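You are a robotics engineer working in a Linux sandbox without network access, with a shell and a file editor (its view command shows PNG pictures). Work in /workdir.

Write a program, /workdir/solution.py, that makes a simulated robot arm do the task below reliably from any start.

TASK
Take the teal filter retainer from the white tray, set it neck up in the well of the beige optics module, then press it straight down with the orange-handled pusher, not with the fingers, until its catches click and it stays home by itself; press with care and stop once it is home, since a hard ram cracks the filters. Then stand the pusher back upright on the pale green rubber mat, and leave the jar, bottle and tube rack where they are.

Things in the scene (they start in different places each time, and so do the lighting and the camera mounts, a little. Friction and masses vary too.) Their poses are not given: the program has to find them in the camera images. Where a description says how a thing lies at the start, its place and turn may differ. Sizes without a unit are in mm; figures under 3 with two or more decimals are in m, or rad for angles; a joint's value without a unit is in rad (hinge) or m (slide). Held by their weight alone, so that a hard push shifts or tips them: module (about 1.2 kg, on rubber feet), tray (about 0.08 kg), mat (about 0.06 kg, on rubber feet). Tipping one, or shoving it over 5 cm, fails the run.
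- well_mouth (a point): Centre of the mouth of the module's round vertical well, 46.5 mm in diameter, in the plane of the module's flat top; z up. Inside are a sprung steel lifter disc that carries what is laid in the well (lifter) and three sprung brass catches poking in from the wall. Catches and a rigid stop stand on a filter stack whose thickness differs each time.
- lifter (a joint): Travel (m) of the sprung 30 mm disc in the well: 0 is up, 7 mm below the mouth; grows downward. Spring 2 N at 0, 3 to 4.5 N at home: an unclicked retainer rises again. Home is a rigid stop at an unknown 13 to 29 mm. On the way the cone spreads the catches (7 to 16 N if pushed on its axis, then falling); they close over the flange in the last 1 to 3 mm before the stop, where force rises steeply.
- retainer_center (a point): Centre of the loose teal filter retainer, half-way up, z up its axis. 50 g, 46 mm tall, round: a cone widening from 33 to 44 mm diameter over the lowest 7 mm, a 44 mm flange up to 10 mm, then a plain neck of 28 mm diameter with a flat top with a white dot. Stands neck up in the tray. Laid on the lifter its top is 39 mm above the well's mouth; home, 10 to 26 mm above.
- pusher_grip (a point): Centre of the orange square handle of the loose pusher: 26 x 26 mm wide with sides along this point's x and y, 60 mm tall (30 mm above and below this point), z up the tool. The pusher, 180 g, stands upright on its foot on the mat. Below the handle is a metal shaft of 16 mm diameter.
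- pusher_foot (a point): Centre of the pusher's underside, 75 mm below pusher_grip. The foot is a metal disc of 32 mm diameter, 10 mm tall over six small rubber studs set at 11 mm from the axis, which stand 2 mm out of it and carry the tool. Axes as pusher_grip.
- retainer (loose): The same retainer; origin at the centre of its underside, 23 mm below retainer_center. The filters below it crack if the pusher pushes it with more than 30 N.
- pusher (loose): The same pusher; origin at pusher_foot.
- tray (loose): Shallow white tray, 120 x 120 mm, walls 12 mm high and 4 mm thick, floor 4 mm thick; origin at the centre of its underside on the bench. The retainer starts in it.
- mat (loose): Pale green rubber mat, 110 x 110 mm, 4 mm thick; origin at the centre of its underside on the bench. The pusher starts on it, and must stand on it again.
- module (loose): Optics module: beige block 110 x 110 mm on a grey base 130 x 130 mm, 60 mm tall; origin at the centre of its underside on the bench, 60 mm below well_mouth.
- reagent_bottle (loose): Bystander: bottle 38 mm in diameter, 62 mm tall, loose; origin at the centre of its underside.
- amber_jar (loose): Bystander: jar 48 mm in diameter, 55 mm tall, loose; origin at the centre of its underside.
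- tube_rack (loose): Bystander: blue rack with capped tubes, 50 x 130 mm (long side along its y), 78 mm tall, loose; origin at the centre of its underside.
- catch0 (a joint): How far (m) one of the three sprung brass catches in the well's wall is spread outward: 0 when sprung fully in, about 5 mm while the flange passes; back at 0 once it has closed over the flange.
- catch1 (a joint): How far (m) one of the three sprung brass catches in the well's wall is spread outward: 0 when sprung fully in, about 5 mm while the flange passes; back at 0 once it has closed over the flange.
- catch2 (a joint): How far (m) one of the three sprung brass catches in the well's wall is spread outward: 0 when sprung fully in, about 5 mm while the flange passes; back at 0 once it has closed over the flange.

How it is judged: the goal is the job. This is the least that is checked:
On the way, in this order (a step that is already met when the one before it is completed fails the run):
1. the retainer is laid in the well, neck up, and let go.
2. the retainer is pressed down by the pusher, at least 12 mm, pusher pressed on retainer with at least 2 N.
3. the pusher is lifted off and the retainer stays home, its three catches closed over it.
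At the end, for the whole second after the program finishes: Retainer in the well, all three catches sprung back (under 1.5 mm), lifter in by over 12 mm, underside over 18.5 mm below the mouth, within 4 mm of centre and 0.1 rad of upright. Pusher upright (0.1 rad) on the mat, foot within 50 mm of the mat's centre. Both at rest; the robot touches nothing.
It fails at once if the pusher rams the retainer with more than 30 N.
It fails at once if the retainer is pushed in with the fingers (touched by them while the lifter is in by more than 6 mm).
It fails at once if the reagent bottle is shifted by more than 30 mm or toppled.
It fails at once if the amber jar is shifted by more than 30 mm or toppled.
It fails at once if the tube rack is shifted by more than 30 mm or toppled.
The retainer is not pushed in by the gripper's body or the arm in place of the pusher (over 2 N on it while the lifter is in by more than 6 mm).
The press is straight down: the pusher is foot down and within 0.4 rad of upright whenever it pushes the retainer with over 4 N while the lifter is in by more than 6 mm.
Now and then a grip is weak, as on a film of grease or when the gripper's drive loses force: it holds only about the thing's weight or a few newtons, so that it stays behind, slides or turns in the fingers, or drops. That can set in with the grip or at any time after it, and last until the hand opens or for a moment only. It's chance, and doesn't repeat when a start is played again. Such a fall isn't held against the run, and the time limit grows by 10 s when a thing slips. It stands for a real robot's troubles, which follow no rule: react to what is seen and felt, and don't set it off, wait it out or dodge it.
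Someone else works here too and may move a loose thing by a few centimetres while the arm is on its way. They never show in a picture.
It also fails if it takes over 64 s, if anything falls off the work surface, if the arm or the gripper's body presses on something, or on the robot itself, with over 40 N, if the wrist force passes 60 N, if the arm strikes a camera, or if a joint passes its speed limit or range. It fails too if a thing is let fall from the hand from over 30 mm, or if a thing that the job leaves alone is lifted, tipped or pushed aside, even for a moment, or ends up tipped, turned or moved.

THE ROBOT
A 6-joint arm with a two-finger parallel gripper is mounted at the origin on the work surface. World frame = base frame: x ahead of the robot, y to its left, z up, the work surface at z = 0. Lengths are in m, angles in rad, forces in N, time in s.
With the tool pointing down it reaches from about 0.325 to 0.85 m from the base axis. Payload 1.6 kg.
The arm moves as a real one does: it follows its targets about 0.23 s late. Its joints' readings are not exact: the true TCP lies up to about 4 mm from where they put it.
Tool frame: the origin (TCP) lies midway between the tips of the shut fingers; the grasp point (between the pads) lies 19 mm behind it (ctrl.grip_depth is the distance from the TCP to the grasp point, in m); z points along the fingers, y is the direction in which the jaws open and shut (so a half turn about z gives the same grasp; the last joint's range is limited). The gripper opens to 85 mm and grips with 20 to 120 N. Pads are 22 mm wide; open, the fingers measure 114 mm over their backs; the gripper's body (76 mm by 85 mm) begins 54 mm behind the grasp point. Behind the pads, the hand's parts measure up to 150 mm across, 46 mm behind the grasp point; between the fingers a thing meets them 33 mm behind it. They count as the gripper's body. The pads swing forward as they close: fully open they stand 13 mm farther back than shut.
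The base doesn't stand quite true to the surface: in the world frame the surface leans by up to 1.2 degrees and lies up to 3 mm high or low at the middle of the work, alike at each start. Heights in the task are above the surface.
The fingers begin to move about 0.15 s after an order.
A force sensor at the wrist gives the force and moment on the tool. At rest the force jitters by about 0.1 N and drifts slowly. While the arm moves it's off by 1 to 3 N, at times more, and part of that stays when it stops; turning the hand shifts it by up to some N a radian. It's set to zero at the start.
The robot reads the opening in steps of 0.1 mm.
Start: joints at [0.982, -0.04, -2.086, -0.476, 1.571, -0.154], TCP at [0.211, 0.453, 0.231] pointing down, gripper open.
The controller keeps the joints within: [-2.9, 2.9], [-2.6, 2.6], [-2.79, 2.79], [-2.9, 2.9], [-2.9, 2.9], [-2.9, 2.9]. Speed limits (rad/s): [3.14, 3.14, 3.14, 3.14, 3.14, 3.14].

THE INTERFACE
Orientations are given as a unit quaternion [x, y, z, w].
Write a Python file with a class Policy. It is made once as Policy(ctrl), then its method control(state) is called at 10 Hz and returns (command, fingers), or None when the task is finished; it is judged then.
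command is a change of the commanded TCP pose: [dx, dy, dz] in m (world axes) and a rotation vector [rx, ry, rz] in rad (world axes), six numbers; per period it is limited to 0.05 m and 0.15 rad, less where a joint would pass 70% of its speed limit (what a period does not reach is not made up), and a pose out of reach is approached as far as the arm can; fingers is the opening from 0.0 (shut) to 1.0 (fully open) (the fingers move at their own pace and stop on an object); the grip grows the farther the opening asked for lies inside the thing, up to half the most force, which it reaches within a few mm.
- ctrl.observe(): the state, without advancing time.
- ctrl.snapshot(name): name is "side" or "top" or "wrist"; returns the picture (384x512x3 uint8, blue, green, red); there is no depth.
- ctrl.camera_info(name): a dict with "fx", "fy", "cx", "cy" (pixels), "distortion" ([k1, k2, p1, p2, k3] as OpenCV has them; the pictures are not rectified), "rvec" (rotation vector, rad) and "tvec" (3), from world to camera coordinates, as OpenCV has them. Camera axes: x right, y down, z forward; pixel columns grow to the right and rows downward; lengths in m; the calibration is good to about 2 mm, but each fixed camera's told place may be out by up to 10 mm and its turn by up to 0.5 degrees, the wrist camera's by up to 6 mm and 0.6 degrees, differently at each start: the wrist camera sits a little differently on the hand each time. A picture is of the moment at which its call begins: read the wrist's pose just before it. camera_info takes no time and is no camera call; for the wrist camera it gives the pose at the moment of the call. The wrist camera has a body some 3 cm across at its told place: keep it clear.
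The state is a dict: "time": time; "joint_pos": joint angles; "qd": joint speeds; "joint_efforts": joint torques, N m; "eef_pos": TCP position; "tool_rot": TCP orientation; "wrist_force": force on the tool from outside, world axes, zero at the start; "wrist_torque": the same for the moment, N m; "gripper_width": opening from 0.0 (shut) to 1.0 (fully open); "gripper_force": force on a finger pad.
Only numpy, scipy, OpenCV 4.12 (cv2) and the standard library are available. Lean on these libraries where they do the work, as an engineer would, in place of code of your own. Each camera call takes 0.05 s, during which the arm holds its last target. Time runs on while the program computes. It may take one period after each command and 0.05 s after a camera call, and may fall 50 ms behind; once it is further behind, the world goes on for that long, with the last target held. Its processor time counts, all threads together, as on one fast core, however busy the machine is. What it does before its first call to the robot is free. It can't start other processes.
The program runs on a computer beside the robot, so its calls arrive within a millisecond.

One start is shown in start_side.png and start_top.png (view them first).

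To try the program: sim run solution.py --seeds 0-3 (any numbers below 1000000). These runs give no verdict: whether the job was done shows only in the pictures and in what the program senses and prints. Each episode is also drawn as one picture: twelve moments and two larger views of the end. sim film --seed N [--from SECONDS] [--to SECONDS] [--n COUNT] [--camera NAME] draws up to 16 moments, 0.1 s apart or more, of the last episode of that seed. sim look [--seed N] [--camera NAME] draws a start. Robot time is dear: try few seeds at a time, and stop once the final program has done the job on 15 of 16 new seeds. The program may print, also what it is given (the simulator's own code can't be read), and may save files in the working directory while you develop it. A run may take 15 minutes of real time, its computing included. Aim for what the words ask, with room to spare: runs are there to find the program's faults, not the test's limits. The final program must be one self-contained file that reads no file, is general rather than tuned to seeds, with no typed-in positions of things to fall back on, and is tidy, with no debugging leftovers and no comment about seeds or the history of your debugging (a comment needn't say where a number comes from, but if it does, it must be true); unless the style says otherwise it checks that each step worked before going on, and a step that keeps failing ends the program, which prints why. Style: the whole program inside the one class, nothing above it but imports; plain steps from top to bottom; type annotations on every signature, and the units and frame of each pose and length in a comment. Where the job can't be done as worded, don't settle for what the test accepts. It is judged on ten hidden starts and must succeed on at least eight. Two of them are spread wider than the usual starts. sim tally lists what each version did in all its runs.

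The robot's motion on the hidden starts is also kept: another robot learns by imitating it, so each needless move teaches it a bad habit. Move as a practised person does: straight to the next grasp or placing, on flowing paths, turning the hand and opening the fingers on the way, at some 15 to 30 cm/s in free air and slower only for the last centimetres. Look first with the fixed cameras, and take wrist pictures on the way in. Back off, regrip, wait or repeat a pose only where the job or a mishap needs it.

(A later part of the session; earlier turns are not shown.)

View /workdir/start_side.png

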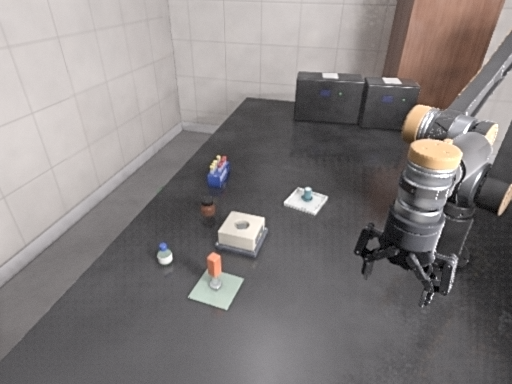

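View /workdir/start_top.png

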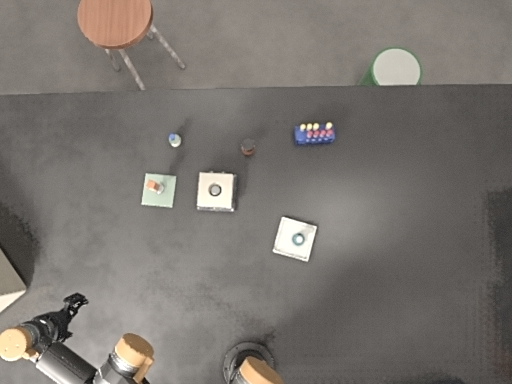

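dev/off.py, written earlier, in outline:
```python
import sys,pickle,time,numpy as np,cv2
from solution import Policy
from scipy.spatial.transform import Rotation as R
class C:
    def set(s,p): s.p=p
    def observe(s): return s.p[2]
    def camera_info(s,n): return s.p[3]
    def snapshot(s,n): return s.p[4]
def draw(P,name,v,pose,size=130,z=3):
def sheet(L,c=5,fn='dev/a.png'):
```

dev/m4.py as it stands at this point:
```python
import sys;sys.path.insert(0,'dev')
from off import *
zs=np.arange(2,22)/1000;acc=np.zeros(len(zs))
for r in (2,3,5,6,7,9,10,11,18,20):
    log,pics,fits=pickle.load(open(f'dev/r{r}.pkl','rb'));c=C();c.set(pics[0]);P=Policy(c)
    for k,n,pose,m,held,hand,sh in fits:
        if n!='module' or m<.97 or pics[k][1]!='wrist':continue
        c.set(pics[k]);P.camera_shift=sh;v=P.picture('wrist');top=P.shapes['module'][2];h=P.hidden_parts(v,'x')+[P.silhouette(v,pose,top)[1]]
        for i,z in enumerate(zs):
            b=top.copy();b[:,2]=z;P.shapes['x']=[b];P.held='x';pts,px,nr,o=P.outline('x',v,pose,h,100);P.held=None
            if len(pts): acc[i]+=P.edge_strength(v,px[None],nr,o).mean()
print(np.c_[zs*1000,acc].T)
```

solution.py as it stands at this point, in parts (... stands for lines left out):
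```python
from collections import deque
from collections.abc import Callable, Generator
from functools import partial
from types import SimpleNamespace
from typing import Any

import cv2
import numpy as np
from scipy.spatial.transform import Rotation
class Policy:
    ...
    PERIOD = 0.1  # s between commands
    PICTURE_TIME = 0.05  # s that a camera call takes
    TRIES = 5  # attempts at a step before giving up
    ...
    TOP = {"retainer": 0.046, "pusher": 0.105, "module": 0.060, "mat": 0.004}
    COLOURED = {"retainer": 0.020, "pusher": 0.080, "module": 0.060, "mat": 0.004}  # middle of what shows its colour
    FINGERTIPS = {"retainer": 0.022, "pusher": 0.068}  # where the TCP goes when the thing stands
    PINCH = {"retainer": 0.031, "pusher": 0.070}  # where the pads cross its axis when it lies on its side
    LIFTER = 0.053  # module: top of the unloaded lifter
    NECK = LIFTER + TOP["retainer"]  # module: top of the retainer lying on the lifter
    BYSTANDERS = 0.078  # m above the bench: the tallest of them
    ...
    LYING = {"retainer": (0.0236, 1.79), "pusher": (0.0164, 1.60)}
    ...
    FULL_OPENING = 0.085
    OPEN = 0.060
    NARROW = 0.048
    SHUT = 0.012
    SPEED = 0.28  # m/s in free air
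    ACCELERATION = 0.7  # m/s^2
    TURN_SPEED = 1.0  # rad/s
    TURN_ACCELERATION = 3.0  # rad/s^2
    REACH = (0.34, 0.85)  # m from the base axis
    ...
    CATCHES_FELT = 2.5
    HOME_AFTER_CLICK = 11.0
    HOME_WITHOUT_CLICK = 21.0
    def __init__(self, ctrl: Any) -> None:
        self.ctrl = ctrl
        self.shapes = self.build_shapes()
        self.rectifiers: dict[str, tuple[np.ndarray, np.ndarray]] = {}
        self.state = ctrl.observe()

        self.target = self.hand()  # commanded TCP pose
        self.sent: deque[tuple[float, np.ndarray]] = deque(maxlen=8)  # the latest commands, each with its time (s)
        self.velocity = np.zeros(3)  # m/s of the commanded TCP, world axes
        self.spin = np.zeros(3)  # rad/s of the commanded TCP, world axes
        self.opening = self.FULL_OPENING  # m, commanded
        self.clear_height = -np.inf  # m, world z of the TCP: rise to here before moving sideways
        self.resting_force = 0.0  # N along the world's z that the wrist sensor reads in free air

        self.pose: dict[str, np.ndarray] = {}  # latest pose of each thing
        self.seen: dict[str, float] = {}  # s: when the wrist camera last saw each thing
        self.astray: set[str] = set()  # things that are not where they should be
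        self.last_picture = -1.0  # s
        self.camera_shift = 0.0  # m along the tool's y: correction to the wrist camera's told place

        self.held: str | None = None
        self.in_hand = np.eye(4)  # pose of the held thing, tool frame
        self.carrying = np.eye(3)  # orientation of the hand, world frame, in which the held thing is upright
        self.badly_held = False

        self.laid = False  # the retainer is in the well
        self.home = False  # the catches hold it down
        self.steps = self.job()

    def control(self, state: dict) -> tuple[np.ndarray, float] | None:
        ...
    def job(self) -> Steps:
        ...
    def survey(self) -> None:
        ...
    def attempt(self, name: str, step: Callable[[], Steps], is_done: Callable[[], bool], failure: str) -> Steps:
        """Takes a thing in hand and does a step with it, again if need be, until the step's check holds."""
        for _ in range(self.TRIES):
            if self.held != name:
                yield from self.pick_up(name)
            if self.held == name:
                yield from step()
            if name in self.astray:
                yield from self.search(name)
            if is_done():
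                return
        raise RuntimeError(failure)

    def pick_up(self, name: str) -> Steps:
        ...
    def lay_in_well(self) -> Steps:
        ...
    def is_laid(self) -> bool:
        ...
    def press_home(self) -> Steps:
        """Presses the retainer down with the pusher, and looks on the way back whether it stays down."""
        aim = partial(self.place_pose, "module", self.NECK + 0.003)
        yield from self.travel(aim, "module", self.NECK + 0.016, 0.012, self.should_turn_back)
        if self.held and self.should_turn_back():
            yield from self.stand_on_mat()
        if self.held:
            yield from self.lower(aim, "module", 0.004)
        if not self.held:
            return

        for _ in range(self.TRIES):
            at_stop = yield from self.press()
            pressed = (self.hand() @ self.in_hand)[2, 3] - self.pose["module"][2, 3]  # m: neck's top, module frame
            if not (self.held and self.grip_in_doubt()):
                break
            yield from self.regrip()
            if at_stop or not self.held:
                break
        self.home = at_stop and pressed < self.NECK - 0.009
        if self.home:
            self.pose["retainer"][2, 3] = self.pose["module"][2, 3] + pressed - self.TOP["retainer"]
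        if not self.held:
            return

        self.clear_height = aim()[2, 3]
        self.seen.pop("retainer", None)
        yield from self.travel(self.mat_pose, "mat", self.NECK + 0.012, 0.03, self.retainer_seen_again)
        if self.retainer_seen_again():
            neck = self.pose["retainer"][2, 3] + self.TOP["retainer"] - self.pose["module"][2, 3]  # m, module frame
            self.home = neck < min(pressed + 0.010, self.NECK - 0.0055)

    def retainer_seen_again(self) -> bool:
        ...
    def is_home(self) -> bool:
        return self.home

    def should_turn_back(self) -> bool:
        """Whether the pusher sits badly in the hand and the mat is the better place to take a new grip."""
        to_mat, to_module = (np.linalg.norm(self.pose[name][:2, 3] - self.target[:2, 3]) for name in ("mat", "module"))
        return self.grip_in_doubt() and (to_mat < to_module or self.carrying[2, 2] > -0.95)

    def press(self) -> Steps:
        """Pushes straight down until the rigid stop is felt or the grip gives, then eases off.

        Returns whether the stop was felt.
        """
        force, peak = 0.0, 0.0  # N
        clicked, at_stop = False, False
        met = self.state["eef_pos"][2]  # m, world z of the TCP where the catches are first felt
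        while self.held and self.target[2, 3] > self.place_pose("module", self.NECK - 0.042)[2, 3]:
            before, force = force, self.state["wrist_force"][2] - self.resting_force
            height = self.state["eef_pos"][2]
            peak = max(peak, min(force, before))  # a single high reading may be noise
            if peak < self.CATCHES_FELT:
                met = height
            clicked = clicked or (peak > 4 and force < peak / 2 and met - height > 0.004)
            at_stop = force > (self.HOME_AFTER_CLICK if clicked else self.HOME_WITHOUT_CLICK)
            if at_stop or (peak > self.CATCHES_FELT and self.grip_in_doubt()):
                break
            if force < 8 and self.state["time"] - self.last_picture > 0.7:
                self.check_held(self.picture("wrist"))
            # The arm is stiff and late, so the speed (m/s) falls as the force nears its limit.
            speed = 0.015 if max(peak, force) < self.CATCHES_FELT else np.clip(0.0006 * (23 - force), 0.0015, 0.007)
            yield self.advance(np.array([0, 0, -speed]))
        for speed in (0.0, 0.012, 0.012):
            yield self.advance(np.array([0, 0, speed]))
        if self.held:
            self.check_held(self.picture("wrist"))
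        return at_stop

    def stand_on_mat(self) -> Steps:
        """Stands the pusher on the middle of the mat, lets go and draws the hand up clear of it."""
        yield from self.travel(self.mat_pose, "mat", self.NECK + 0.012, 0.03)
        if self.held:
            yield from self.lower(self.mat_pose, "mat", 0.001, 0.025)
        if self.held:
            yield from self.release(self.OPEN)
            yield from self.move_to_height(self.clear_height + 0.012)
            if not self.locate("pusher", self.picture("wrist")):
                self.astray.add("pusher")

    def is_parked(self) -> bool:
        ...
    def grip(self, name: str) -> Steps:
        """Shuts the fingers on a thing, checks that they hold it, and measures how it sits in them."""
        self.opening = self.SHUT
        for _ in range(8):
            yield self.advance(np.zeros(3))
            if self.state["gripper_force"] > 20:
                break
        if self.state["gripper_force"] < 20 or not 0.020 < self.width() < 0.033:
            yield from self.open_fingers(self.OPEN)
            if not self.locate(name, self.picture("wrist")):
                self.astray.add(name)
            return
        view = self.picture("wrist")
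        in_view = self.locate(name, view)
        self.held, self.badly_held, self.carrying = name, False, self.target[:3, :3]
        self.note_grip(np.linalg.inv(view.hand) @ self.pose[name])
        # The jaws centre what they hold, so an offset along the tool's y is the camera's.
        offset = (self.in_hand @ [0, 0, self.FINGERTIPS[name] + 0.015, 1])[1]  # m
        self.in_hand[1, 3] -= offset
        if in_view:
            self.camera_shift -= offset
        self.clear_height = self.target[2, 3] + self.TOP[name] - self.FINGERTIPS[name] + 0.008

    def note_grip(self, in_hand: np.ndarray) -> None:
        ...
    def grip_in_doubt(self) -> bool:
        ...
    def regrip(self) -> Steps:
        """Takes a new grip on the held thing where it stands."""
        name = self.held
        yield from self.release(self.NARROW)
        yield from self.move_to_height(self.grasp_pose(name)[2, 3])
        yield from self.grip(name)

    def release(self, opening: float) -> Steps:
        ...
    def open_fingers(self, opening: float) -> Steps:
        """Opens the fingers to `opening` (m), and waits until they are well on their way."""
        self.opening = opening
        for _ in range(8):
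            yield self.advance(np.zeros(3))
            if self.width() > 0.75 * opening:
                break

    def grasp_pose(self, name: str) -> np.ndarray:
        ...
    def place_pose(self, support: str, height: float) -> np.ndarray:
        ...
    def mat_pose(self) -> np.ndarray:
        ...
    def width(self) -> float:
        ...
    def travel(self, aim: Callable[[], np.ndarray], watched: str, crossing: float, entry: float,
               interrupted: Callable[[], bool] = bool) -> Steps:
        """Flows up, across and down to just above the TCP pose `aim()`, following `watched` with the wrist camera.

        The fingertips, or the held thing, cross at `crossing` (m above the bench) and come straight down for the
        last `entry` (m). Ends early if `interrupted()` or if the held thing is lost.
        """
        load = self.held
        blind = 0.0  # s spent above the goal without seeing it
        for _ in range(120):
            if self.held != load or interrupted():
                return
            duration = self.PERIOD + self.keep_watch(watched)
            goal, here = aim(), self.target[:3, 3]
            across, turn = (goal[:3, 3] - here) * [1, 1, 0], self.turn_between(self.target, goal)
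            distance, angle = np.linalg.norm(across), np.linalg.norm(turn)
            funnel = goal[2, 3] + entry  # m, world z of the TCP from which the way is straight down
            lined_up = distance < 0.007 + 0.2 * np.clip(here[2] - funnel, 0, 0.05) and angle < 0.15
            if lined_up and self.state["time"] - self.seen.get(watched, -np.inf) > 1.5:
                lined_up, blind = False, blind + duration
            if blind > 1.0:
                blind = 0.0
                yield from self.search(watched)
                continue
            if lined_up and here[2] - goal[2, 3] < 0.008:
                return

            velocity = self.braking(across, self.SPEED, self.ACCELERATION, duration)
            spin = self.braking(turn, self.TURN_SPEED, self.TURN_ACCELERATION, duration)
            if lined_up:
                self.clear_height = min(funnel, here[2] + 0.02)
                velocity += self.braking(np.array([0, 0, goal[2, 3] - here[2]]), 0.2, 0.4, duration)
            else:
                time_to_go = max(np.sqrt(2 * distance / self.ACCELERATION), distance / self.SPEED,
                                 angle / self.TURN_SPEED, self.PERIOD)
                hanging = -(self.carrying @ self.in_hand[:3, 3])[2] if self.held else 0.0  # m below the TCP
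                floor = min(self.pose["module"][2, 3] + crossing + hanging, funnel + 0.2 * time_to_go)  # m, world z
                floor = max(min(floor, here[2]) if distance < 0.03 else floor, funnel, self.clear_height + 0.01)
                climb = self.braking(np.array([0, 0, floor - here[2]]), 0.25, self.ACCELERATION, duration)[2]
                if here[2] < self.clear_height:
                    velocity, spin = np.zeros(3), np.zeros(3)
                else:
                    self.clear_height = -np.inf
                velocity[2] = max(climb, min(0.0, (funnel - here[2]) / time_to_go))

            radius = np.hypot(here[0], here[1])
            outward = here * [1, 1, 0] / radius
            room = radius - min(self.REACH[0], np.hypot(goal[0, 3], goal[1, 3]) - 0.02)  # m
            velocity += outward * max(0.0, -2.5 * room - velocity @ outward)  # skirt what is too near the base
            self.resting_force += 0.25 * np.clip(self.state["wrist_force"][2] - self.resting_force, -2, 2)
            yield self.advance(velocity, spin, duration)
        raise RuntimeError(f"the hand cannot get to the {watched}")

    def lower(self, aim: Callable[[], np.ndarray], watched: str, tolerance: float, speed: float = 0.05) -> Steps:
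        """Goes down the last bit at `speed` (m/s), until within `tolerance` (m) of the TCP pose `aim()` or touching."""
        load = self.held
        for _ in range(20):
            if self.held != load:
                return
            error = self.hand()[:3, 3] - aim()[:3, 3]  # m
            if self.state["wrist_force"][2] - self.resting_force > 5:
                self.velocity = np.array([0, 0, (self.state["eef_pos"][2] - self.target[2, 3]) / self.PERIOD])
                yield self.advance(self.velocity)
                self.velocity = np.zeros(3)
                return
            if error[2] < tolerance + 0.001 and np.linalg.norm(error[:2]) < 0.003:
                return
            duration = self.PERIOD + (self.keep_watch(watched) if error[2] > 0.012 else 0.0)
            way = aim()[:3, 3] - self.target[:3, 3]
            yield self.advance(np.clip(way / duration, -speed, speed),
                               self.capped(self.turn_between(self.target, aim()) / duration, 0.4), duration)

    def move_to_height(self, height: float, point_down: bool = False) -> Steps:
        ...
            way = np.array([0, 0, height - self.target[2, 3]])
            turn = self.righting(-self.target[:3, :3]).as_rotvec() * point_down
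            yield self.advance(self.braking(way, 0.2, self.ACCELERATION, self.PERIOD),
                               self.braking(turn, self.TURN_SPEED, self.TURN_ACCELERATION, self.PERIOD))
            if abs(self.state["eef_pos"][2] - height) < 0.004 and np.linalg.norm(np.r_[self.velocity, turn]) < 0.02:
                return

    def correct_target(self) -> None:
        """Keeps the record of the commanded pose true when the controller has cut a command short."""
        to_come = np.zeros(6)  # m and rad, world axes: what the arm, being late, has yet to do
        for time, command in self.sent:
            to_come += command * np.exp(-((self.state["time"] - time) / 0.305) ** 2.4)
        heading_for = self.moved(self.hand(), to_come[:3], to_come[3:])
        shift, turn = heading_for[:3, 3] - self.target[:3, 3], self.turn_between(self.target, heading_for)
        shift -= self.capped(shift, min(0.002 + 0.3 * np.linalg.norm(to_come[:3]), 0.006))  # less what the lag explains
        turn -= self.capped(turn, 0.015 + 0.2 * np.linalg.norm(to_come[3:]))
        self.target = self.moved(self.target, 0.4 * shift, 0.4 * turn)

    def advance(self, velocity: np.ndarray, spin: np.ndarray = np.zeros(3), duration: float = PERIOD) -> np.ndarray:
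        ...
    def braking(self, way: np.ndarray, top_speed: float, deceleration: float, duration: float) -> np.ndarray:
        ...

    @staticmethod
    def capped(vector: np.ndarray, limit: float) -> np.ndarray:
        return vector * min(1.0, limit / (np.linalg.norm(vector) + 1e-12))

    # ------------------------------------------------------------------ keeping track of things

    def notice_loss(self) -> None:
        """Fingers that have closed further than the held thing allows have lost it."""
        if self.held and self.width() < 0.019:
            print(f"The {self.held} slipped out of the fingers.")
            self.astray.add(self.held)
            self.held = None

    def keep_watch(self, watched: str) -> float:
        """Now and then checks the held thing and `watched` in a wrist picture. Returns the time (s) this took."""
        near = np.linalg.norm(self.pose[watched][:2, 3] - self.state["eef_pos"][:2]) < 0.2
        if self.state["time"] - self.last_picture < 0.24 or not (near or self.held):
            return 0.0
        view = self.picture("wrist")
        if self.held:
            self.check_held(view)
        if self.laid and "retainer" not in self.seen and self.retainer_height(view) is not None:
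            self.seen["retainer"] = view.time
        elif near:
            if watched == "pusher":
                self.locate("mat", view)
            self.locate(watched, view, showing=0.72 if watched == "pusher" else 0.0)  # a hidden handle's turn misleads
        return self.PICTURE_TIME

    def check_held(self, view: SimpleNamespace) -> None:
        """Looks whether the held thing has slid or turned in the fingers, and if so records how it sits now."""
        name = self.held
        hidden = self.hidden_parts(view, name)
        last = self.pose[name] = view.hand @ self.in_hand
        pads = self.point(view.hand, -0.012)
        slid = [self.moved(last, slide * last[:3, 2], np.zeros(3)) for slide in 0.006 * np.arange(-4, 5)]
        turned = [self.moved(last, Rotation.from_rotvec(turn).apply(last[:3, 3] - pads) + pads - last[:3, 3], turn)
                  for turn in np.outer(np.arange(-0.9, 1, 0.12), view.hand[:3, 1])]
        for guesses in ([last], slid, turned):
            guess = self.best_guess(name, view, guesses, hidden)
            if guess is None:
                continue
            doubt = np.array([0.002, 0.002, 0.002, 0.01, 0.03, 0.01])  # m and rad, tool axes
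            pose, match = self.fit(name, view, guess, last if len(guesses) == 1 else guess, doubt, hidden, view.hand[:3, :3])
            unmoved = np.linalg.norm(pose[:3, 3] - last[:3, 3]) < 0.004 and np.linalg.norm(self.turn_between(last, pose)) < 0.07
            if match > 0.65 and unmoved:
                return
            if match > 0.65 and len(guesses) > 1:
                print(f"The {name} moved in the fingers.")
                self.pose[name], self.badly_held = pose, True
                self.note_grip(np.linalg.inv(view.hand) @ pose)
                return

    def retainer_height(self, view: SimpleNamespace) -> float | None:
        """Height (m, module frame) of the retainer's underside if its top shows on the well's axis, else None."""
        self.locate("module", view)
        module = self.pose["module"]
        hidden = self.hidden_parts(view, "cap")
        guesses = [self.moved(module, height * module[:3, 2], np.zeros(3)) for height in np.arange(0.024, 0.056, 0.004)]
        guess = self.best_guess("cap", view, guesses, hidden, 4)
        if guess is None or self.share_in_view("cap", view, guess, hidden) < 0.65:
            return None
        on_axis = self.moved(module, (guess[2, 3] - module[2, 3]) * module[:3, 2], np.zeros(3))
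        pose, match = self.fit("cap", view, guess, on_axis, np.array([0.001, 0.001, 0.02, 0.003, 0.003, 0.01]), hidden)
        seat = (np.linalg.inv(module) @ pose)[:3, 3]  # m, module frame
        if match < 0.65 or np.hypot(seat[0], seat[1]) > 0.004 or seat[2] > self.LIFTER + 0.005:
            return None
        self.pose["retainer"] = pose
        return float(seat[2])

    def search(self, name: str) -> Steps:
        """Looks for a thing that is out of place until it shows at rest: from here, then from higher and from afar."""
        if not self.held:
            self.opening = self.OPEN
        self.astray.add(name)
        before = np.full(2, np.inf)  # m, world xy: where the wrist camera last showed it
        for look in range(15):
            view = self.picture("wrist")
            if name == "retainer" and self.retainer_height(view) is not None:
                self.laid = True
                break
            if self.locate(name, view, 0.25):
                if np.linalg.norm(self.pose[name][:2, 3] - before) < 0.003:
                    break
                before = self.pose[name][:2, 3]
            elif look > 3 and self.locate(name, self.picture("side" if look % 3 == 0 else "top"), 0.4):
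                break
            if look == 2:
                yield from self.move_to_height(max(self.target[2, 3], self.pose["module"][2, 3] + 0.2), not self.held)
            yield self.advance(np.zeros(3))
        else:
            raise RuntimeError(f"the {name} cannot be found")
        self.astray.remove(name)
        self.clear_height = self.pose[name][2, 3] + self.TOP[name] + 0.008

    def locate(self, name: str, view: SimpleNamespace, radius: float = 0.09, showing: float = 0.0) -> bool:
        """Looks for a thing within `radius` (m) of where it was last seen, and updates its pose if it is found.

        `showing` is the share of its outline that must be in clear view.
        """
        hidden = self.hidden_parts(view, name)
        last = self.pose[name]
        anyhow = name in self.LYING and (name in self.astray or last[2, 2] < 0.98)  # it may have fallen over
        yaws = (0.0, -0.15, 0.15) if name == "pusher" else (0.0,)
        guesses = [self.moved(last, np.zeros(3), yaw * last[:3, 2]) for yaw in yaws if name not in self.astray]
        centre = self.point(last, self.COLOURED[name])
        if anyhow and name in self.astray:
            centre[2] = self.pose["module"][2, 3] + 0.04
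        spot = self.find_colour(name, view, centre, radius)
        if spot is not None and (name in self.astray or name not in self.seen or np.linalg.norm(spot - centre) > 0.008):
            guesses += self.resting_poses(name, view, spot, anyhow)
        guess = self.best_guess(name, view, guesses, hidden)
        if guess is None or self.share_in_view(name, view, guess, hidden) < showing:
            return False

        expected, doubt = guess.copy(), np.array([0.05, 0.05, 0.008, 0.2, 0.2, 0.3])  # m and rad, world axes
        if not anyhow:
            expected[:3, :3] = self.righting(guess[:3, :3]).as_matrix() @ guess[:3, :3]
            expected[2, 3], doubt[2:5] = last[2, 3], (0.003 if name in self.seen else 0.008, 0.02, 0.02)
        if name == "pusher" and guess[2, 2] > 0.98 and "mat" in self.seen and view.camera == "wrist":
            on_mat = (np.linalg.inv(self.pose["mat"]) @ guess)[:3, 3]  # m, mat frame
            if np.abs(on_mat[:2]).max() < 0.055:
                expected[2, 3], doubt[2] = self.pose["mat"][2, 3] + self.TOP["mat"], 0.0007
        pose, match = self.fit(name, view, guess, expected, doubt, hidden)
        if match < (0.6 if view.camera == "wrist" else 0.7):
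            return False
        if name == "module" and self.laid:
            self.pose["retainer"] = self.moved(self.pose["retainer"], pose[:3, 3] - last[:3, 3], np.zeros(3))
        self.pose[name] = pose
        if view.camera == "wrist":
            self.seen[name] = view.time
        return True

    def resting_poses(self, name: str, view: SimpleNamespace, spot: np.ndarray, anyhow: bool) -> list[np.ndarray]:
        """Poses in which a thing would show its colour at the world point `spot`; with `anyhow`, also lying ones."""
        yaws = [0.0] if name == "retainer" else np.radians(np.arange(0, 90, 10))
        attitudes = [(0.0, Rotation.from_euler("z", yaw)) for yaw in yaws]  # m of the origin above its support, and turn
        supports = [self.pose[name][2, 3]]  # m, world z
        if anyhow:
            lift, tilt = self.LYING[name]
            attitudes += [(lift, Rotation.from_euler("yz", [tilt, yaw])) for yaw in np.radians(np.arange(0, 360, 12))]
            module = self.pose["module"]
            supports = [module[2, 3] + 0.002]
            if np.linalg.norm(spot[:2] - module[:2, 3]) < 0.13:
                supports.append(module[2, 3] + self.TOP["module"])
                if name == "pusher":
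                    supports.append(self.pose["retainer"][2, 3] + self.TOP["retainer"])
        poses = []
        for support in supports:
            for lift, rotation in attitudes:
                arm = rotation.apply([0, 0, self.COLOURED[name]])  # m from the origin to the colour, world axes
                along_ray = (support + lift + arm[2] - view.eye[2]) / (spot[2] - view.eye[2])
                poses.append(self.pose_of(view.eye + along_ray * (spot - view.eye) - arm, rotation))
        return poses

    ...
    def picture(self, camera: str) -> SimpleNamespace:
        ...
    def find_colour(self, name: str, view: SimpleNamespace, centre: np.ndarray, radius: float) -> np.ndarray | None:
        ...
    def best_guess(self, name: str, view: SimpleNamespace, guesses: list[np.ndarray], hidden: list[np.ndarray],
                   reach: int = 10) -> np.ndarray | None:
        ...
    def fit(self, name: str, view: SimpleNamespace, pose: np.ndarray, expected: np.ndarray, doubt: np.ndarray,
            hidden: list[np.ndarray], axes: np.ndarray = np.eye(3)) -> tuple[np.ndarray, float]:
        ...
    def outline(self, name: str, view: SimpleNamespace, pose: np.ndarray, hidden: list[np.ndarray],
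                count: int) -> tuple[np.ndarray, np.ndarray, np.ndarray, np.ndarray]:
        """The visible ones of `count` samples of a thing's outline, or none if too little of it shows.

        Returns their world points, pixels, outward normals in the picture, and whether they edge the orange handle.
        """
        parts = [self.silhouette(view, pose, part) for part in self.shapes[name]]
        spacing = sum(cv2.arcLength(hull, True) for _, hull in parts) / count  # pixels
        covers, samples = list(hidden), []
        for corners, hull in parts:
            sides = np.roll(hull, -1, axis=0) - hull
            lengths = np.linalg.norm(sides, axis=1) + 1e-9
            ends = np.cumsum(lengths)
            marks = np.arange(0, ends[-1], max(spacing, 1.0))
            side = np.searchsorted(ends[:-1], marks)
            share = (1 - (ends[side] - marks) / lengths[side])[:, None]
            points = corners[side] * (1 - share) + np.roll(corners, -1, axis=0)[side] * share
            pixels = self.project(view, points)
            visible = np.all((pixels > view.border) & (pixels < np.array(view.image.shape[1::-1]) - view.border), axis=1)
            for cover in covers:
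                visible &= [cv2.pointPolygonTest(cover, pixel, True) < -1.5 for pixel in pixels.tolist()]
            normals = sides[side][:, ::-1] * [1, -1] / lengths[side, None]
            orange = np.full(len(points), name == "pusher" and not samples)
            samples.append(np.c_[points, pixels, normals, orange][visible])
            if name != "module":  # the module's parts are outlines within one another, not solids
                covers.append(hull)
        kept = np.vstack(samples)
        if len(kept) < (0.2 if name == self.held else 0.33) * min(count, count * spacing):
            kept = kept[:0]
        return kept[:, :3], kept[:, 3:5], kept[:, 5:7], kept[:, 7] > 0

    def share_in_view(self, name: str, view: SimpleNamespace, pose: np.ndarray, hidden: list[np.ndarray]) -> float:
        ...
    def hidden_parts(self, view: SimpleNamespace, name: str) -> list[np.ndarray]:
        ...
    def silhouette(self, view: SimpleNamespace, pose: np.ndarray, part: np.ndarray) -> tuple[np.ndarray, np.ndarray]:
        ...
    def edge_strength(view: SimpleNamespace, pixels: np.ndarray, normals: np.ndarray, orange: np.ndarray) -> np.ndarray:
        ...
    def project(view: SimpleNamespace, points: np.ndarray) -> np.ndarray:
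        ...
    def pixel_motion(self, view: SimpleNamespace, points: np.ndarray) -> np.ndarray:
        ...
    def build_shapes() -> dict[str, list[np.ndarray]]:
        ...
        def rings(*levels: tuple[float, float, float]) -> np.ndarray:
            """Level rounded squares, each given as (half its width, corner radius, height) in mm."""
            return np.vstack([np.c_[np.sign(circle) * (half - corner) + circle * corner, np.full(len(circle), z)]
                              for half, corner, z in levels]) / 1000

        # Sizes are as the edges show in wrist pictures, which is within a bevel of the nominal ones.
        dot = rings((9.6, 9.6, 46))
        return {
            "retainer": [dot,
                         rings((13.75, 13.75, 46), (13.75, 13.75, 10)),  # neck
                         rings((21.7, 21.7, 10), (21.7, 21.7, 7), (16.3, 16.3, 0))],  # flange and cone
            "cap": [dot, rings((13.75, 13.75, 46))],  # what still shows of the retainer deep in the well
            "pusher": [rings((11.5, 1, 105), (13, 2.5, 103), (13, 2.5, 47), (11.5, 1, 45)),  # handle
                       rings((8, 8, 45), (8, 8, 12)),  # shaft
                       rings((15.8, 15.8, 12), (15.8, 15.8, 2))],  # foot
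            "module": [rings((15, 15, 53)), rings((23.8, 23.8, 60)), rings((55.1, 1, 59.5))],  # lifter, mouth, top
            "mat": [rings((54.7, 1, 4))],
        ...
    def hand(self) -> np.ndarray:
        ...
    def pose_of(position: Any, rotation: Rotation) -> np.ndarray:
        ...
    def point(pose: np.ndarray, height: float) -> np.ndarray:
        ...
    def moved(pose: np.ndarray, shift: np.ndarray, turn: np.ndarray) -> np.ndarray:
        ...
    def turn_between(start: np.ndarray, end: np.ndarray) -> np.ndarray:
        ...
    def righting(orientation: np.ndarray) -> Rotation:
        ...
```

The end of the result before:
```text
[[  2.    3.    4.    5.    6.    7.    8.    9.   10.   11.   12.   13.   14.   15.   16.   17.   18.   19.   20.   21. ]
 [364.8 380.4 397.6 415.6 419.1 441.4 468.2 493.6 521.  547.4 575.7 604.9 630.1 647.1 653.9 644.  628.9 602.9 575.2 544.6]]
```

```bash
cd /workdir; cp solution.py dev/old.py; python3 - <<'E'
s=open('solution.py').read()
def rep(a,b):
    global s
    assert s.count(a)==1,(s.count(a),a); s=s.replace(a,b)
def between(a,b,new):
    global s
    i=s.index(a);j=s.index(b,i);s=s[:i]+new+s[j:]
rep("""            "module": [rings((15, 15, 53)), rings((23.8, 23.8, 60)), rings((55.1, 1, 59.5))],  # lifter, mouth, top
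""","""            "module": [rings((15, 15, 53)),  # lifter
                       rings((23.8, 23.8, 60)),  # mouth
                       rings((55.1, 1, 59.5)),  # top face
                       rings((55.1, 1, 16))],  # where the block meets its base
""")
rep("""            if name != "module":  # the module's parts are outlines within one another, not solids
""","""            if name != "module" or len(samples) > 2:  # the lifter and the mouth hide nothing
""")
between("        for _ in range(self.TRIES):\n            at_stop","        self.clear_height = aim()[2, 3]",'''        at_stop = yield from self.press()
        if not self.held:
            return
        self.check_held(self.picture("wrist"))
        pressed = (self.hand() @ self.in_hand)[2, 3] - self.pose["module"][2, 3]  # m: neck's top, module frame
        self.home = at_stop and pressed < self.NECK - 0.009
        if self.home:
            self.pose["retainer"][2, 3] = self.pose["module"][2, 3] + pressed - self.TOP["retainer"]
        if self.held and self.home and self.grip_in_doubt():  # the pusher stands firm only on a retainer that is home
            yield from self.regrip()
        if not self.held:
            return

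''')
rep("self.home = neck < min(pressed + 0.010, self.NECK - 0.0055)","self.home = at_stop and neck < self.NECK - 0.0055")
between("    def press(self)","    def stand_on_mat(",'''    def press(self) -> Steps:
        """Pushes straight down until the rigid stop is felt, then eases off. Returns whether it was felt."""
        lowest = self.target[2, 3] - 0.07  # m, world z: the longest travel, plus a slide of the handle to the palm
        approach = 0.005 if self.pressed_before else 0.015  # m/s: a retainer already home gives no warning of the stop
        self.pressed_before = True
        force, peak = 0.0, 0.0  # N
        clicked, at_stop = False, False
        met = self.state["eef_pos"][2]  # m, world z of the TCP where the catches are first felt
        while self.held and self.target[2, 3] > lowest:
            before, force = force, self.state["wrist_force"][2] - self.resting_force
            height = self.state["eef_pos"][2]
            peak = max(peak, min(force, before))  # a single high reading may be noise
            if peak < self.CATCHES_FELT:
                met = height
            clicked = clicked or (peak > 4 and force < peak / 2 and met - height > 0.004)
            at_stop = force > (self.HOME_AFTER_CLICK if clicked else self.HOME_WITHOUT_CLICK)
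            if at_stop:
                break
            # The arm is stiff and late, so the speed (m/s) falls as the force nears its limit.
            speed = approach if max(peak, force) < self.CATCHES_FELT else np.clip(0.0006 * (23 - force), 0.0015, 0.007)
            yield self.advance(np.array([0, 0, -speed]))
        for speed in (0.004, 0.01, 0.01):
            yield self.advance(np.array([0, 0, speed]))
        return at_stop

''')
rep("        self.home = False  # the catches","        self.pressed_before = False\n        self.home = False  # the catches")
rep("yield from self.release(self.NARROW)","yield from self.release(0.036)")
rep("if self.width() > 0.75 * opening:","if self.width() > min(opening - 0.003, 0.045):")
between("    def notice_loss(","    def keep_watch(",'''    def notice_loss(self) -> None:
        """Fingers that have closed further than the held thing allows have lost it."""
        if self.held and self.width() < 0.021:
            self.give_up_load()

    def give_up_load(self) -> None:
        print(f"The {self.held} slipped out of the fingers.")
        self.astray.add(self.held)
        self.held, self.opening = None, self.OPEN

''')
rep("""        if not self.held:
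            self.opening = self.OPEN
        self.astray.add(name)
""","""        self.astray.add(name)
        yield self.halt_descent()
""")
rep("""                self.velocity = np.array([0, 0, (self.state["eef_pos"][2] - self.target[2, 3]) / self.PERIOD])
                yield self.advance(self.velocity)
                self.velocity = np.zeros(3)
                return
""","""                yield self.halt_descent()
                return
""")
rep("    def correct_target(",'''    def halt_descent(self) -> np.ndarray:
        """The command that takes back whatever the arm still has to go down."""
        rise = np.clip(self.state["eef_pos"][2] - self.target[2, 3], 0, 0.049)  # m
        self.velocity[2] = max(self.velocity[2], 0.0)
        self.target[2, 3] += rise
        return np.array([0, 0, rise, 0, 0, 0])

    def correct_target(''')
rep("""                velocity += self.braking(np.array([0, 0, goal[2, 3] - here[2]]), 0.2, 0.4, duration)""","""                descent = 0.06 if self.held and self.grip_in_doubt() else 0.18  # m/s
                velocity += self.braking(np.array([0, 0, goal[2, 3] - here[2]]), descent, 0.4, duration)""")
between("        pads = self.point(view.hand, -0.012)","    def retainer_height(",'''        doubt = np.array([0.002, 0.002, 0.002, 0.01, 0.03, 0.01])  # m and rad, tool axes
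        pose, match = self.fit(name, view, last, last, doubt, hidden, view.hand[:3, :3])
        if match > 0.7 and not self.differ(pose, last):
            return

        pads = self.point(view.hand, -0.012)
        slid = [self.moved(last, slide * last[:3, 2], np.zeros(3)) for slide in np.arange(-0.036, 0.031, 0.006)]
        turned = [self.moved(last, Rotation.from_rotvec(turn).apply(last[:3, 3] - pads) + pads - last[:3, 3], turn)
                  for turn in np.outer(np.arange(-0.9, 1, 0.12), view.hand[:3, 1])]
        needed = 0.6 if self.differ(pose, last) else max(0.6, match + 0.1)  # share of the outline
        for guesses in (slid, turned):
            pose = self.best_guess(name, view, guesses, hidden)
            if pose is None:
                continue
            for _ in range(2):
                pose, match = self.fit(name, view, pose, pose, 3 * doubt, hidden, view.hand[:3, :3])
            if match > needed:
                if self.differ(pose, last):
                    print(f"The {name} moved in the fingers.")
                    self.pose[name], self.badly_held = pose, True
                    self.note_grip(np.linalg.inv(view.hand) @ pose)
                return
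        if needed == 0.6 and self.state["gripper_force"] < 1:  # neither seen nor felt
            self.give_up_load()

    def differ(self, one: np.ndarray, other: np.ndarray) -> bool:
        """Whether two poses of a held thing differ by more than a picture's error."""
        return np.linalg.norm(one[:3, 3] - other[:3, 3]) > 0.005 or one[:3, 2] @ other[:3, 2] < np.cos(0.08)

''')
rep("""            duration = self.PERIOD + self.keep_watch(watched)
            goal, here""","""            duration = self.PERIOD + self.keep_watch(watched)
            if self.held != load:
                return
            goal, here""")
rep("""            if self.held != load or interrupted():
                return
            duration = self.PERIOD + self.keep_watch(watched)
            if self.held != load:
                return
""","""            duration = self.PERIOD + (self.keep_watch(watched) if self.held == load else 0.0)
            if self.held != load or interrupted():
                return
""")
open('solution.py','w').write(s)
E
sed -i 's/im = s.c.snapshot(n); s.o.pics.append((s.o.phase(), n, s.st, s.i, im)); return im/im = s.c.snapshot(n); s.o.pics.append((s.o.phase(), n, s.st, s.i, im if len(s.o.pics) < 105 else s.o.pics[0][4])); return im/' dev/wrap.txt
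cat > dev/m5.py <<'E'
import sys;sys.path.insert(0,'dev')
from off import *
import old,solution
rng=np.random.default_rng(0)
for r in (2,3,5,6,7,8,9,10,11,15,18,20,21,23):
    log,pics,fits=pickle.load(open(f'dev/r{r}.pkl','rb'));c=C();c.set(pics[0]);t=np.array([l[0]['time'] for l in log]);print('run',r)
    Ps=old.Policy(c),solution.Policy(c);rows=[]
    for k,n,pose,m,held,hand,sh in fits:
        tt=pics[k][2]['time'];j=np.searchsorted(t,tt-.06)
        if n!='module' or pics[k][1]!='wrist' or m<.6 or not held or (r==23 and not 27<tt<35) or (r!=23 and not log[j][3].startswith(('lay','press'))):continue
        c.set(pics[k]);o=[]
        for P,d in((Ps[0],0),(Ps[1],0),(Ps[1],.035)):
            P.camera_shift=sh;v=P.picture('wrist');P.held=held;P.in_hand=log[j][7];P.laid=held=='pusher';P.pose={a:b.copy() for a,b in log[j][6].items()};P.seen={'module':0}
            a=rng.uniform(0,6.3);P.pose['module']=P.moved(pose,d*np.array([np.cos(a),np.sin(a),0]),np.array([0,0,d*4]));
            if P.laid:P.pose['retainer'][:3,3]+=(P.pose['module']-pose)[:3,3]
            of=type(P).fit
            def f(*a,P=P):
                x=of(P,*a);P.m=x[1];return x
            P.fit=f;P.m=0;ok=P.locate('module',v);o.append(P.pose['module'][:3,3]*1000 if ok else np.full(3,np.nan));o.append(P.m)
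        if r in(23,8) or not np.abs(o[0]-o[2])[:2].max()<1.2 or not np.abs(o[4]-o[2])[:2].max()<1.2 or o[3]<.75: print(f'  {tt:.2f} {held}',o[0],f'{o[1]:.2f}',o[2],f'{o[3]:.2f}',o[4],f'{o[5]:.2f}')
        rows.append(o[2]-o[0])
    print('   mean diff',np.nanmean(rows,0),len(rows))
E
python3 dev/m5.py
```

```text
run 2
   mean diff nan 0
run 3
   mean diff nan 0
run 5
   mean diff nan 0
run 6
/workdir/dev/m5.py:22: RuntimeWarning: Mean of empty slice
  print('   mean diff',np.nanmean(rows,0),len(rows))
Traceback (most recent call last):
  File "/workdir/dev/m5.py", line 14, in <module>
    a=rng.uniform(0,6.3);P.pose['module']=P.moved(pose,d*np.array([np.cos(a),np.sin(a),0]),np.array([0,0,d*4]));
                                          ~~~~~~~^^^^^^^^^^^^^^^^^^^^^^^^^^^^^^^^^^^^^^^^^^^^^^^^^^^^^^^^^^^^^^
  File "/workdir/dev/old.py", line 841, in moved
    result[:3, :3] = cv2.Rodrigues(turn)[0] @ pose[:3, :3]
                     ~~~~~~~~~~~~~^^^^^^
cv2.error: OpenCV(4.12.0) /io/opencv/modules/calib3d/src/calibration_base.cpp:151: error: (-210:Unsupported format or combination of formats) The matrices must have 32f or 64f data type in function 'Rodrigues'
```

```bash
cd /workdir; wc solution.py; sed -i 's/(Ps\[0\],0),(Ps\[1\],0)/(Ps[0],0.),(Ps[1],0.)/; s/(2,3,5,6,/(6,/' dev/m5.py; python3 dev/m5.py
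```

```text
  870  5879 49615 solution.py
run 6
  8.92 pusher [450.6 -74.8  -2. ] 1.00 [451.1 -75.1  -1.6] 0.84 [nan nan nan] 0.00
  9.17 pusher [451.7 -75.4  -1.5] 1.00 [452.3 -75.5  -1.2] 0.98 [nan nan nan] 0.00
  9.42 pusher [452.9 -75.8   0.2] 1.00 [453.2 -75.8   0.2] 0.94 [nan nan nan] 0.00
  14.12 pusher [452.4 -76.2  -1.1] 0.96 [452.8 -76.   -0.8] 0.94 [nan nan nan] 0.00
  14.37 pusher [452.4 -75.9  -0.5] 1.00 [453. -76.  -0.] 0.93 [nan nan nan] 0.22
   mean diff [0.5 0.1 0.2] 11
run 7
  6.50 retainer [471.6  -8.2  -0.5] 0.99 [471.4  -8.2  -0.4] 0.85 [nan nan nan] 0.52
   mean diff [-0.4  0.1 -0.1] 9
run 8
  4.25 retainer [594.   40.4   2.8] 0.68 [nan nan nan] 0.59 [593.5  36.   -4. ] 0.80
  4.75 retainer [593.3  35.5  -4.6] 0.91 [593.8  35.4  -4.7] 0.86 [593.8  35.4  -4.7] 0.86
  10.10 pusher [594.6  34.1  -4.2] 0.99 [594.5  34.3  -4.4] 0.96 [594.5  34.3  -4.4] 0.85
  10.35 pusher [594.4  33.7  -4.1] 1.00 [594.3  34.   -4.4] 1.00 [594.3  34.   -4.3] 0.92
  10.60 pusher [594.3  33.2  -3.7] 0.95 [594.   33.4  -3.9] 0.90 [594.   33.4  -3.9] 0.81
  14.20 pusher [593.6  33.4  -4.3] 0.89 [593.6  33.4  -4.3] 0.86 [593.7  33.3  -4.3] 0.84
  14.45 pusher [593.8  33.3  -4.2] 0.88 [593.7  33.3  -4.2] 0.84 [593.7  33.3  -4.2] 0.78
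   mean diff [-0.   0.1 -0.1] 7
run 9
  9.85 pusher [530.7  -5.4  -9. ] 0.67 [530.7  -5.8  -9.2] 0.72 [530.7  -5.9  -9.3] 0.64
  14.50 pusher [529.   -6.1  -7.8] 0.99 [529.2  -6.1  -7.8] 0.97 [nan nan nan] 0.43
   mean diff [ 0.  0. -0.] 10
run 10
  12.85 pusher [512.3  63.1  -1.1] 1.00 [512.1  63.4  -1.4] 0.99 [nan nan nan] 0.00
   mean diff [-0.3 -0.  -0.3] 8
run 11
  5.36 retainer [567.4 131.3  -0.2] 1.00 [566.9 131.8  -0.5] 0.96 [nan nan nan] 0.21
  14.96 pusher [567.8 129.2   0.9] 1.00 [568.  129.2   1. ] 0.93 [nan nan nan] 0.00
  15.21 pusher [567.8 129.3   0.6] 0.99 [567.9 129.4   0.6] 0.92 [nan nan nan] 0.28
   mean diff [-0.  0. -0.] 9
run 15
  21.95 pusher [529.3 -44.9  -1. ] 0.98 [528.6 -44.7  -0.8] 0.83 [nan nan nan] 0.00
  22.20 pusher [529.3 -44.7  -1.1] 0.99 [528.2 -44.1  -1.1] 0.81 [nan nan nan] 0.17
   mean diff [-0.3  0.1 -0.1] 8
run 18
  10.82 retainer [452.1 -76.5  -0.5] 0.97 [nan nan nan] 0.00 [nan nan nan] 0.00
  20.02 pusher [451.1 -75.3  -1.9] 1.00 [451.3 -75.4  -1.8] 0.85 [nan nan nan] 0.00
  20.27 pusher [452.2 -76.   -1.2] 1.00 [452.4 -76.   -1. ] 0.96 [nan nan nan] 0.35
  20.52 pusher [453.2 -76.3   0.3] 0.99 [453.3 -76.2   0.2] 0.94 [nan nan nan] 0.30
  25.52 pusher [452.8 -76.5  -0.8] 0.92 [453.2 -76.4  -0.6] 0.91 [nan nan nan] 0.00
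  25.77 pusher [452.6 -76.4  -0.6] 1.00 [453.2 -76.4  -0.1] 0.94 [nan nan nan] 0.00
   mean diff [0.2 0.  0.1] 20
run 20
  4.40 retainer [514.2  64.3   1.6] 0.93 [512.7  63.1   0.5] 0.86 [512.7  63.1   0.6] 0.88
  10.62 retainer [nan nan nan] 0.60 [513.5  64.   -2.5] 0.68 [nan nan nan] 0.18
  11.12 retainer [512.6  67.1  -2.1] 0.67 [513.4  65.   -2.1] 0.77 [513.4  65.   -2. ] 0.77
  11.38 retainer [513.5  64.4  -1.7] 0.97 [nan nan nan] 0.23 [nan nan nan] 0.22
  17.23 pusher [514.5  65.1  -0.5] 1.00 [nan nan nan] 0.15 [nan nan nan] 0.31
   mean diff [-0.3 -0.4 -0.2] 12
run 21
  4.30 retainer [659.6 -63.6  -2.3] 0.82 [660.2 -62.7  -1.4] 0.80 [nan nan nan] 0.43
   mean diff [-0.   0.2  0.1] 10
run 23
  28.01 pusher [ 474.8 -115.7   -4.5] 0.84 [ 474.8 -115.7   -4.4] 0.85 [ 474.7 -115.7   -4.5] 0.82
  28.26 pusher [ 475.5 -113.9   -5.5] 0.91 [ 475.6 -113.9   -5.8] 0.89 [ 475.6 -113.9   -5.8] 0.75
  33.21 pusher [ 477.4 -110.8   -6.3] 0.78 [ 479.8 -106.    -6.4] 0.81 [ 474.6 -116.3   -6.7] 0.76
  33.46 pusher [ 477.7 -111.6   -6.2] 0.77 [ 480.4 -106.4   -6.2] 0.77 [ 475.2 -116.6   -6.3] 0.86
  33.71 pusher [ 476.8 -115.    -5.9] 0.78 [ 475.5 -117.4   -5.8] 0.69 [ 475.4 -117.4   -5.8] 0.69
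  33.96 pusher [ 474.4 -120.7   -5.6] 0.89 [ 475.7 -117.4   -5.8] 0.71 [ 475.7 -117.4   -5.8] 0.72
  34.21 pusher [ 474.9 -117.9   -7.2] 1.00 [ 474.8 -118.    -7.2] 0.96 [ 474.8 -118.    -7.2] 0.84
  34.46 pusher [ 474.6 -116.3   -6.7] 0.79 [ 474.6 -116.3   -7. ] 0.84 [ 474.6 -116.3   -6.8] 0.81
  34.71 pusher [ 475.7 -113.5   -5.8] 0.78 [ 475.6 -113.6   -5.8] 0.77 [ 475.7 -113.5   -6. ] 0.75
  34.96 pusher [ 477.  -112.3   -7.4] 0.76 [ 475.4 -115.3   -7.3] 0.76 [ 475.3 -115.1   -7.2] 0.78
   mean diff [ 0.3  0.8 -0.1] 10
```

```bash
cd /workdir; python3 - <<'E'
s=open('solution.py').read()
def rep(a,b):
    global s
    assert s.count(a)==1,(s.count(a),a); s=s.replace(a,b)
def between(a,b,new):
    global s
    i=s.index(a);j=s.index(b,i);s=s[:i]+new+s[j:]
between("        hidden = self.hidden_parts(view, name)\n        last = self.pose[name]\n","    def resting_poses(",'''        hidden = self.hidden_parts(view, name)
        best, to_beat = None, 0.6 if view.camera == "wrist" else 0.62  # share of the outline that lies on edges
        for guesses, reach in self.guesses(name, view, radius, hidden):
            guess = self.best_guess(name, view, guesses, hidden, reach)
            if guess is None or self.share_in_view(name, view, guess, hidden) < showing:
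                continue
            pose, match = self.fit(name, view, guess, *self.expectation(name, view, guess), hidden)
            if match > to_beat:
                best, to_beat = pose, match + 0.1
            if match > 0.74:
                break
        if best is None:
            return False
        if name == "module" and self.laid:
            self.pose["retainer"] = self.moved(self.pose["retainer"], (best - self.pose[name])[:3, 3], np.zeros(3))
        self.pose[name] = best
        if view.camera == "wrist":
            self.seen[name] = view.time
        return True

    def guesses(self, name: str, view: SimpleNamespace, radius: float,
                hidden: list[np.ndarray]) -> Iterator[tuple[list[np.ndarray], int]]:
        """Ever wider sets of poses that a thing may have, each with the pixels by which they may be off."""
        last = self.pose[name]
        centre = self.point(last, self.COLOURED[name])
        nearby = []
        if name not in self.astray:
            yaws = (0.0, -0.15, 0.15) if name == "pusher" else (0.0,)
            nearby = [self.moved(last, np.zeros(3), yaw * last[:3, 2]) for yaw in yaws]
            if name in self.seen:
                yield nearby, 2
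        elif name in self.LYING:
            centre[2] = self.pose["module"][2, 3] + 0.04
        spot = self.find_colour(name, view, centre, radius)
        yield nearby + ([] if spot is None else self.resting_poses(name, view, spot)), 10
        if name == "module" and self.share_in_view(name, view, last, hidden) > 0.4:  # its colour is a weak clue
            shifts = np.mgrid[-3:4, -3:4, :1].reshape(3, -1).T * 0.015  # m
            yield [self.moved(last, shift, np.zeros(3)) for shift in shifts if np.linalg.norm(shift) < 0.05], 8

    def expectation(self, name: str, view: SimpleNamespace, guess: np.ndarray) -> tuple[np.ndarray, np.ndarray]:
        """The pose that a thing resting near `guess` should have, and the doubt of it (m and rad, world axes)."""
        expected, doubt = guess.copy(), np.array([0.05, 0.05, 0.008, 0.2, 0.2, 0.3])
        if not self.may_have_fallen(name):
            expected[:3, :3] = self.righting(guess[:3, :3]).as_matrix() @ guess[:3, :3]
            expected[2, 3], doubt[2:5] = self.pose[name][2, 3], (0.003 if name in self.seen else 0.008, 0.02, 0.02)
        if name == "pusher" and guess[2, 2] > 0.98 and "mat" in self.seen and view.camera == "wrist":
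            on_mat = (np.linalg.inv(self.pose["mat"]) @ guess)[:3, 3]  # m, mat frame
            if np.abs(on_mat[:2]).max() < 0.055:
                expected[2, 3], doubt[2] = self.pose["mat"][2, 3] + self.TOP["mat"], 0.0007
        return expected, doubt

    def may_have_fallen(self, name: str) -> bool:
        return name in self.LYING and (name in self.astray or self.pose[name][2, 2] < 0.98)

''')
rep("best, to_beat = None, 0.6 if view.camera == \"wrist\" else 0.62  #","best, to_beat = None, 0.7 if name in self.astray and view.camera != \"wrist\" else 0.6  #")
rep("import Callable, Generator","import Callable, Generator, Iterator")
rep('''spot: np.ndarray, anyhow: bool) -> list[np.ndarray]:
        """Poses in which a thing would show its colour at the world point `spot`; with `anyhow`, also lying ones."""''','''spot: np.ndarray) -> list[np.ndarray]:
        """Poses in which a thing at rest would show its colour at the world point `spot`."""''')
rep("        if anyhow:\n","        if self.may_have_fallen(name):\n")
between("        load = self.held\n        for _ in range(20):","            way = aim()","""        load = self.held
        needs_sharp_picture = watched == "module"  # those taken at speed are blurred, and out by a millimetre or two
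        for _ in range(20):
            if self.held != load:
                return
            if self.state["wrist_force"][2] - self.resting_force > 5:
                yield self.halt_descent()
                return
            error = self.hand()[:3, 3] - aim()[:3, 3]  # m
            if needs_sharp_picture and np.abs(self.state["qd"]).max() < 0.15:
                needs_sharp_picture = False
                self.locate(watched, self.picture("wrist"))
                duration = self.PERIOD + self.PICTURE_TIME
            elif not needs_sharp_picture and error[2] < tolerance + 0.001 and np.linalg.norm(error[:2]) < 0.003:
                return
            else:
                duration = self.PERIOD + (self.keep_watch(watched) if error[2] > 0.02 else 0.0)
""")
open('solution.py','w').write(s)
E
sed -i 's/x=of(P,\*a);P.m=x\[1\];return x/x=of(P,*a);P.m=max(P.m,x[1]);return x/' dev/m5.py; time python3 dev/m5.py
```

```text
run 6
  8.92 pusher [450.6 -74.8  -2. ] 1.00 [451.1 -75.1  -1.6] 0.84 [nan nan nan] 0.00
  9.17 pusher [451.7 -75.4  -1.5] 1.00 [452.3 -75.5  -1.2] 0.98 [nan nan nan] 0.00
  9.42 pusher [452.9 -75.8   0.2] 1.00 [453.2 -75.8   0.2] 0.94 [nan nan nan] 0.37
  14.12 pusher [452.4 -76.2  -1.1] 0.96 [452.8 -76.   -0.8] 0.94 [nan nan nan] 0.50
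  14.37 pusher [452.4 -75.9  -0.5] 1.00 [453. -76.  -0.] 0.93 [nan nan nan] 0.48
   mean diff [0.5 0.1 0.2] 11
run 7
  6.50 retainer [471.6  -8.2  -0.5] 0.99 [471.4  -8.2  -0.4] 0.85 [nan nan nan] 0.52
   mean diff [-0.4  0.1 -0.1] 9
run 8
  4.25 retainer [594.   40.4   2.8] 0.68 [nan nan nan] 0.59 [593.5  36.   -4. ] 0.80
  4.75 retainer [593.3  35.5  -4.6] 0.91 [593.8  35.4  -4.7] 0.86 [593.8  35.4  -4.7] 0.86
  10.10 pusher [594.6  34.1  -4.2] 0.99 [594.5  34.3  -4.4] 0.96 [594.5  34.3  -4.4] 0.85
  10.35 pusher [594.4  33.7  -4.1] 1.00 [594.3  34.   -4.4] 1.00 [594.3  34.   -4.3] 0.92
  10.60 pusher [594.3  33.2  -3.7] 0.95 [594.   33.4  -3.9] 0.90 [594.   33.4  -3.9] 0.81
  14.20 pusher [593.6  33.4  -4.3] 0.89 [593.6  33.4  -4.3] 0.86 [593.7  33.3  -4.3] 0.84
  14.45 pusher [593.8  33.3  -4.2] 0.88 [593.7  33.3  -4.2] 0.84 [593.7  33.3  -4.2] 0.78
   mean diff [-0.   0.1 -0.1] 7
run 9
  9.85 pusher [530.7  -5.4  -9. ] 0.67 [530.7  -5.8  -9.2] 0.72 [530.7  -5.9  -9.3] 0.64
  14.50 pusher [529.   -6.1  -7.8] 0.99 [529.2  -6.1  -7.8] 0.97 [nan nan nan] 0.43
   mean diff [ 0.  0. -0.] 10
run 10
  12.85 pusher [512.3  63.1  -1.1] 1.00 [512.1  63.4  -1.4] 0.99 [nan nan nan] 0.41
   mean diff [-0.3 -0.  -0.3] 8
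run 11
  5.36 retainer [567.4 131.3  -0.2] 1.00 [566.9 131.8  -0.5] 0.96 [nan nan nan] 0.58
  14.96 pusher [567.8 129.2   0.9] 1.00 [568.  129.2   1. ] 0.93 [nan nan nan] 0.41
   mean diff [-0.  0. -0.] 9
run 15
  21.95 pusher [529.3 -44.9  -1. ] 0.98 [528.6 -44.7  -0.8] 0.83 [nan nan nan] 0.38
   mean diff [-0.3  0.1 -0.1] 8
run 18
  10.82 retainer [452.1 -76.5  -0.5] 0.97 [nan nan nan] 0.00 [nan nan nan] 0.00
  20.02 pusher [451.1 -75.3  -1.9] 1.00 [451.3 -75.4  -1.8] 0.85 [nan nan nan] 0.24
  20.27 pusher [452.2 -76.   -1.2] 1.00 [452.4 -76.   -1. ] 0.96 [nan nan nan] 0.35
  20.52 pusher [453.2 -76.3   0.3] 0.99 [453.3 -76.2   0.2] 0.94 [nan nan nan] 0.34
  25.77 pusher [452.6 -76.4  -0.6] 1.00 [453.2 -76.4  -0.1] 0.94 [nan nan nan] 0.00
   mean diff [0.2 0.  0.1] 20
run 20
  4.40 retainer [514.2  64.3   1.6] 0.93 [512.7  63.1   0.5] 0.86 [512.7  63.1   0.6] 0.88
  10.62 retainer [nan nan nan] 0.60 [513.5  64.   -2.5] 0.68 [nan nan nan] 0.28
  11.12 retainer [512.6  67.1  -2.1] 0.67 [513.4  65.   -2.1] 0.77 [513.4  65.   -2. ] 0.77
  11.38 retainer [513.5  64.4  -1.7] 0.97 [nan nan nan] 0.23 [nan nan nan] 0.40
  17.23 pusher [514.5  65.1  -0.5] 1.00 [nan nan nan] 0.15 [514.5  65.   -0.8] 0.92
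   mean diff [-0.3 -0.4 -0.2] 12
run 21
   mean diff [-0.   0.2  0.1] 10
run 23
  28.01 pusher [ 474.8 -115.7   -4.5] 0.84 [ 474.8 -115.7   -4.4] 0.85 [ 474.7 -115.7   -4.5] 0.82
  28.26 pusher [ 475.5 -113.9   -5.5] 0.91 [ 475.6 -113.9   -5.8] 0.89 [ 475.6 -113.9   -5.8] 0.75
  33.21 pusher [ 477.4 -110.8   -6.3] 0.78 [ 477.9 -109.8   -6.6] 0.80 [ 474.6 -116.3   -6.7] 0.76
  33.46 pusher [ 477.7 -111.6   -6.2] 0.77 [ 478.3 -110.4   -6.2] 0.83 [ 475.2 -116.6   -6.3] 0.86
  33.71 pusher [ 476.8 -115.    -5.9] 0.78 [ 475.5 -117.4   -5.8] 0.69 [ 475.4 -117.4   -5.8] 0.69
  33.96 pusher [ 474.4 -120.7   -5.6] 0.89 [ 475.7 -117.4   -5.8] 0.71 [ 475.7 -117.4   -5.8] 0.72
  34.21 pusher [ 474.9 -117.9   -7.2] 1.00 [ 474.8 -118.    -7.2] 0.96 [ 474.8 -118.    -7.2] 0.84
  34.46 pusher [ 474.6 -116.3   -6.7] 0.79 [ 474.6 -116.3   -7. ] 0.84 [ 474.6 -116.3   -6.8] 0.81
  34.71 pusher [ 475.7 -113.5   -5.8] 0.78 [ 475.6 -113.6   -5.8] 0.77 [ 475.7 -113.5   -6. ] 0.75
  34.96 pusher [ 477.  -112.3   -7.4] 0.76 [ 475.4 -115.3   -7.3] 0.76 [ 475.3 -115.1   -7.2] 0.78
   mean diff [-0.1  0.  -0.1] 10

real	0m9.496s
user	0m10.215s
sys	0m0.444s
```

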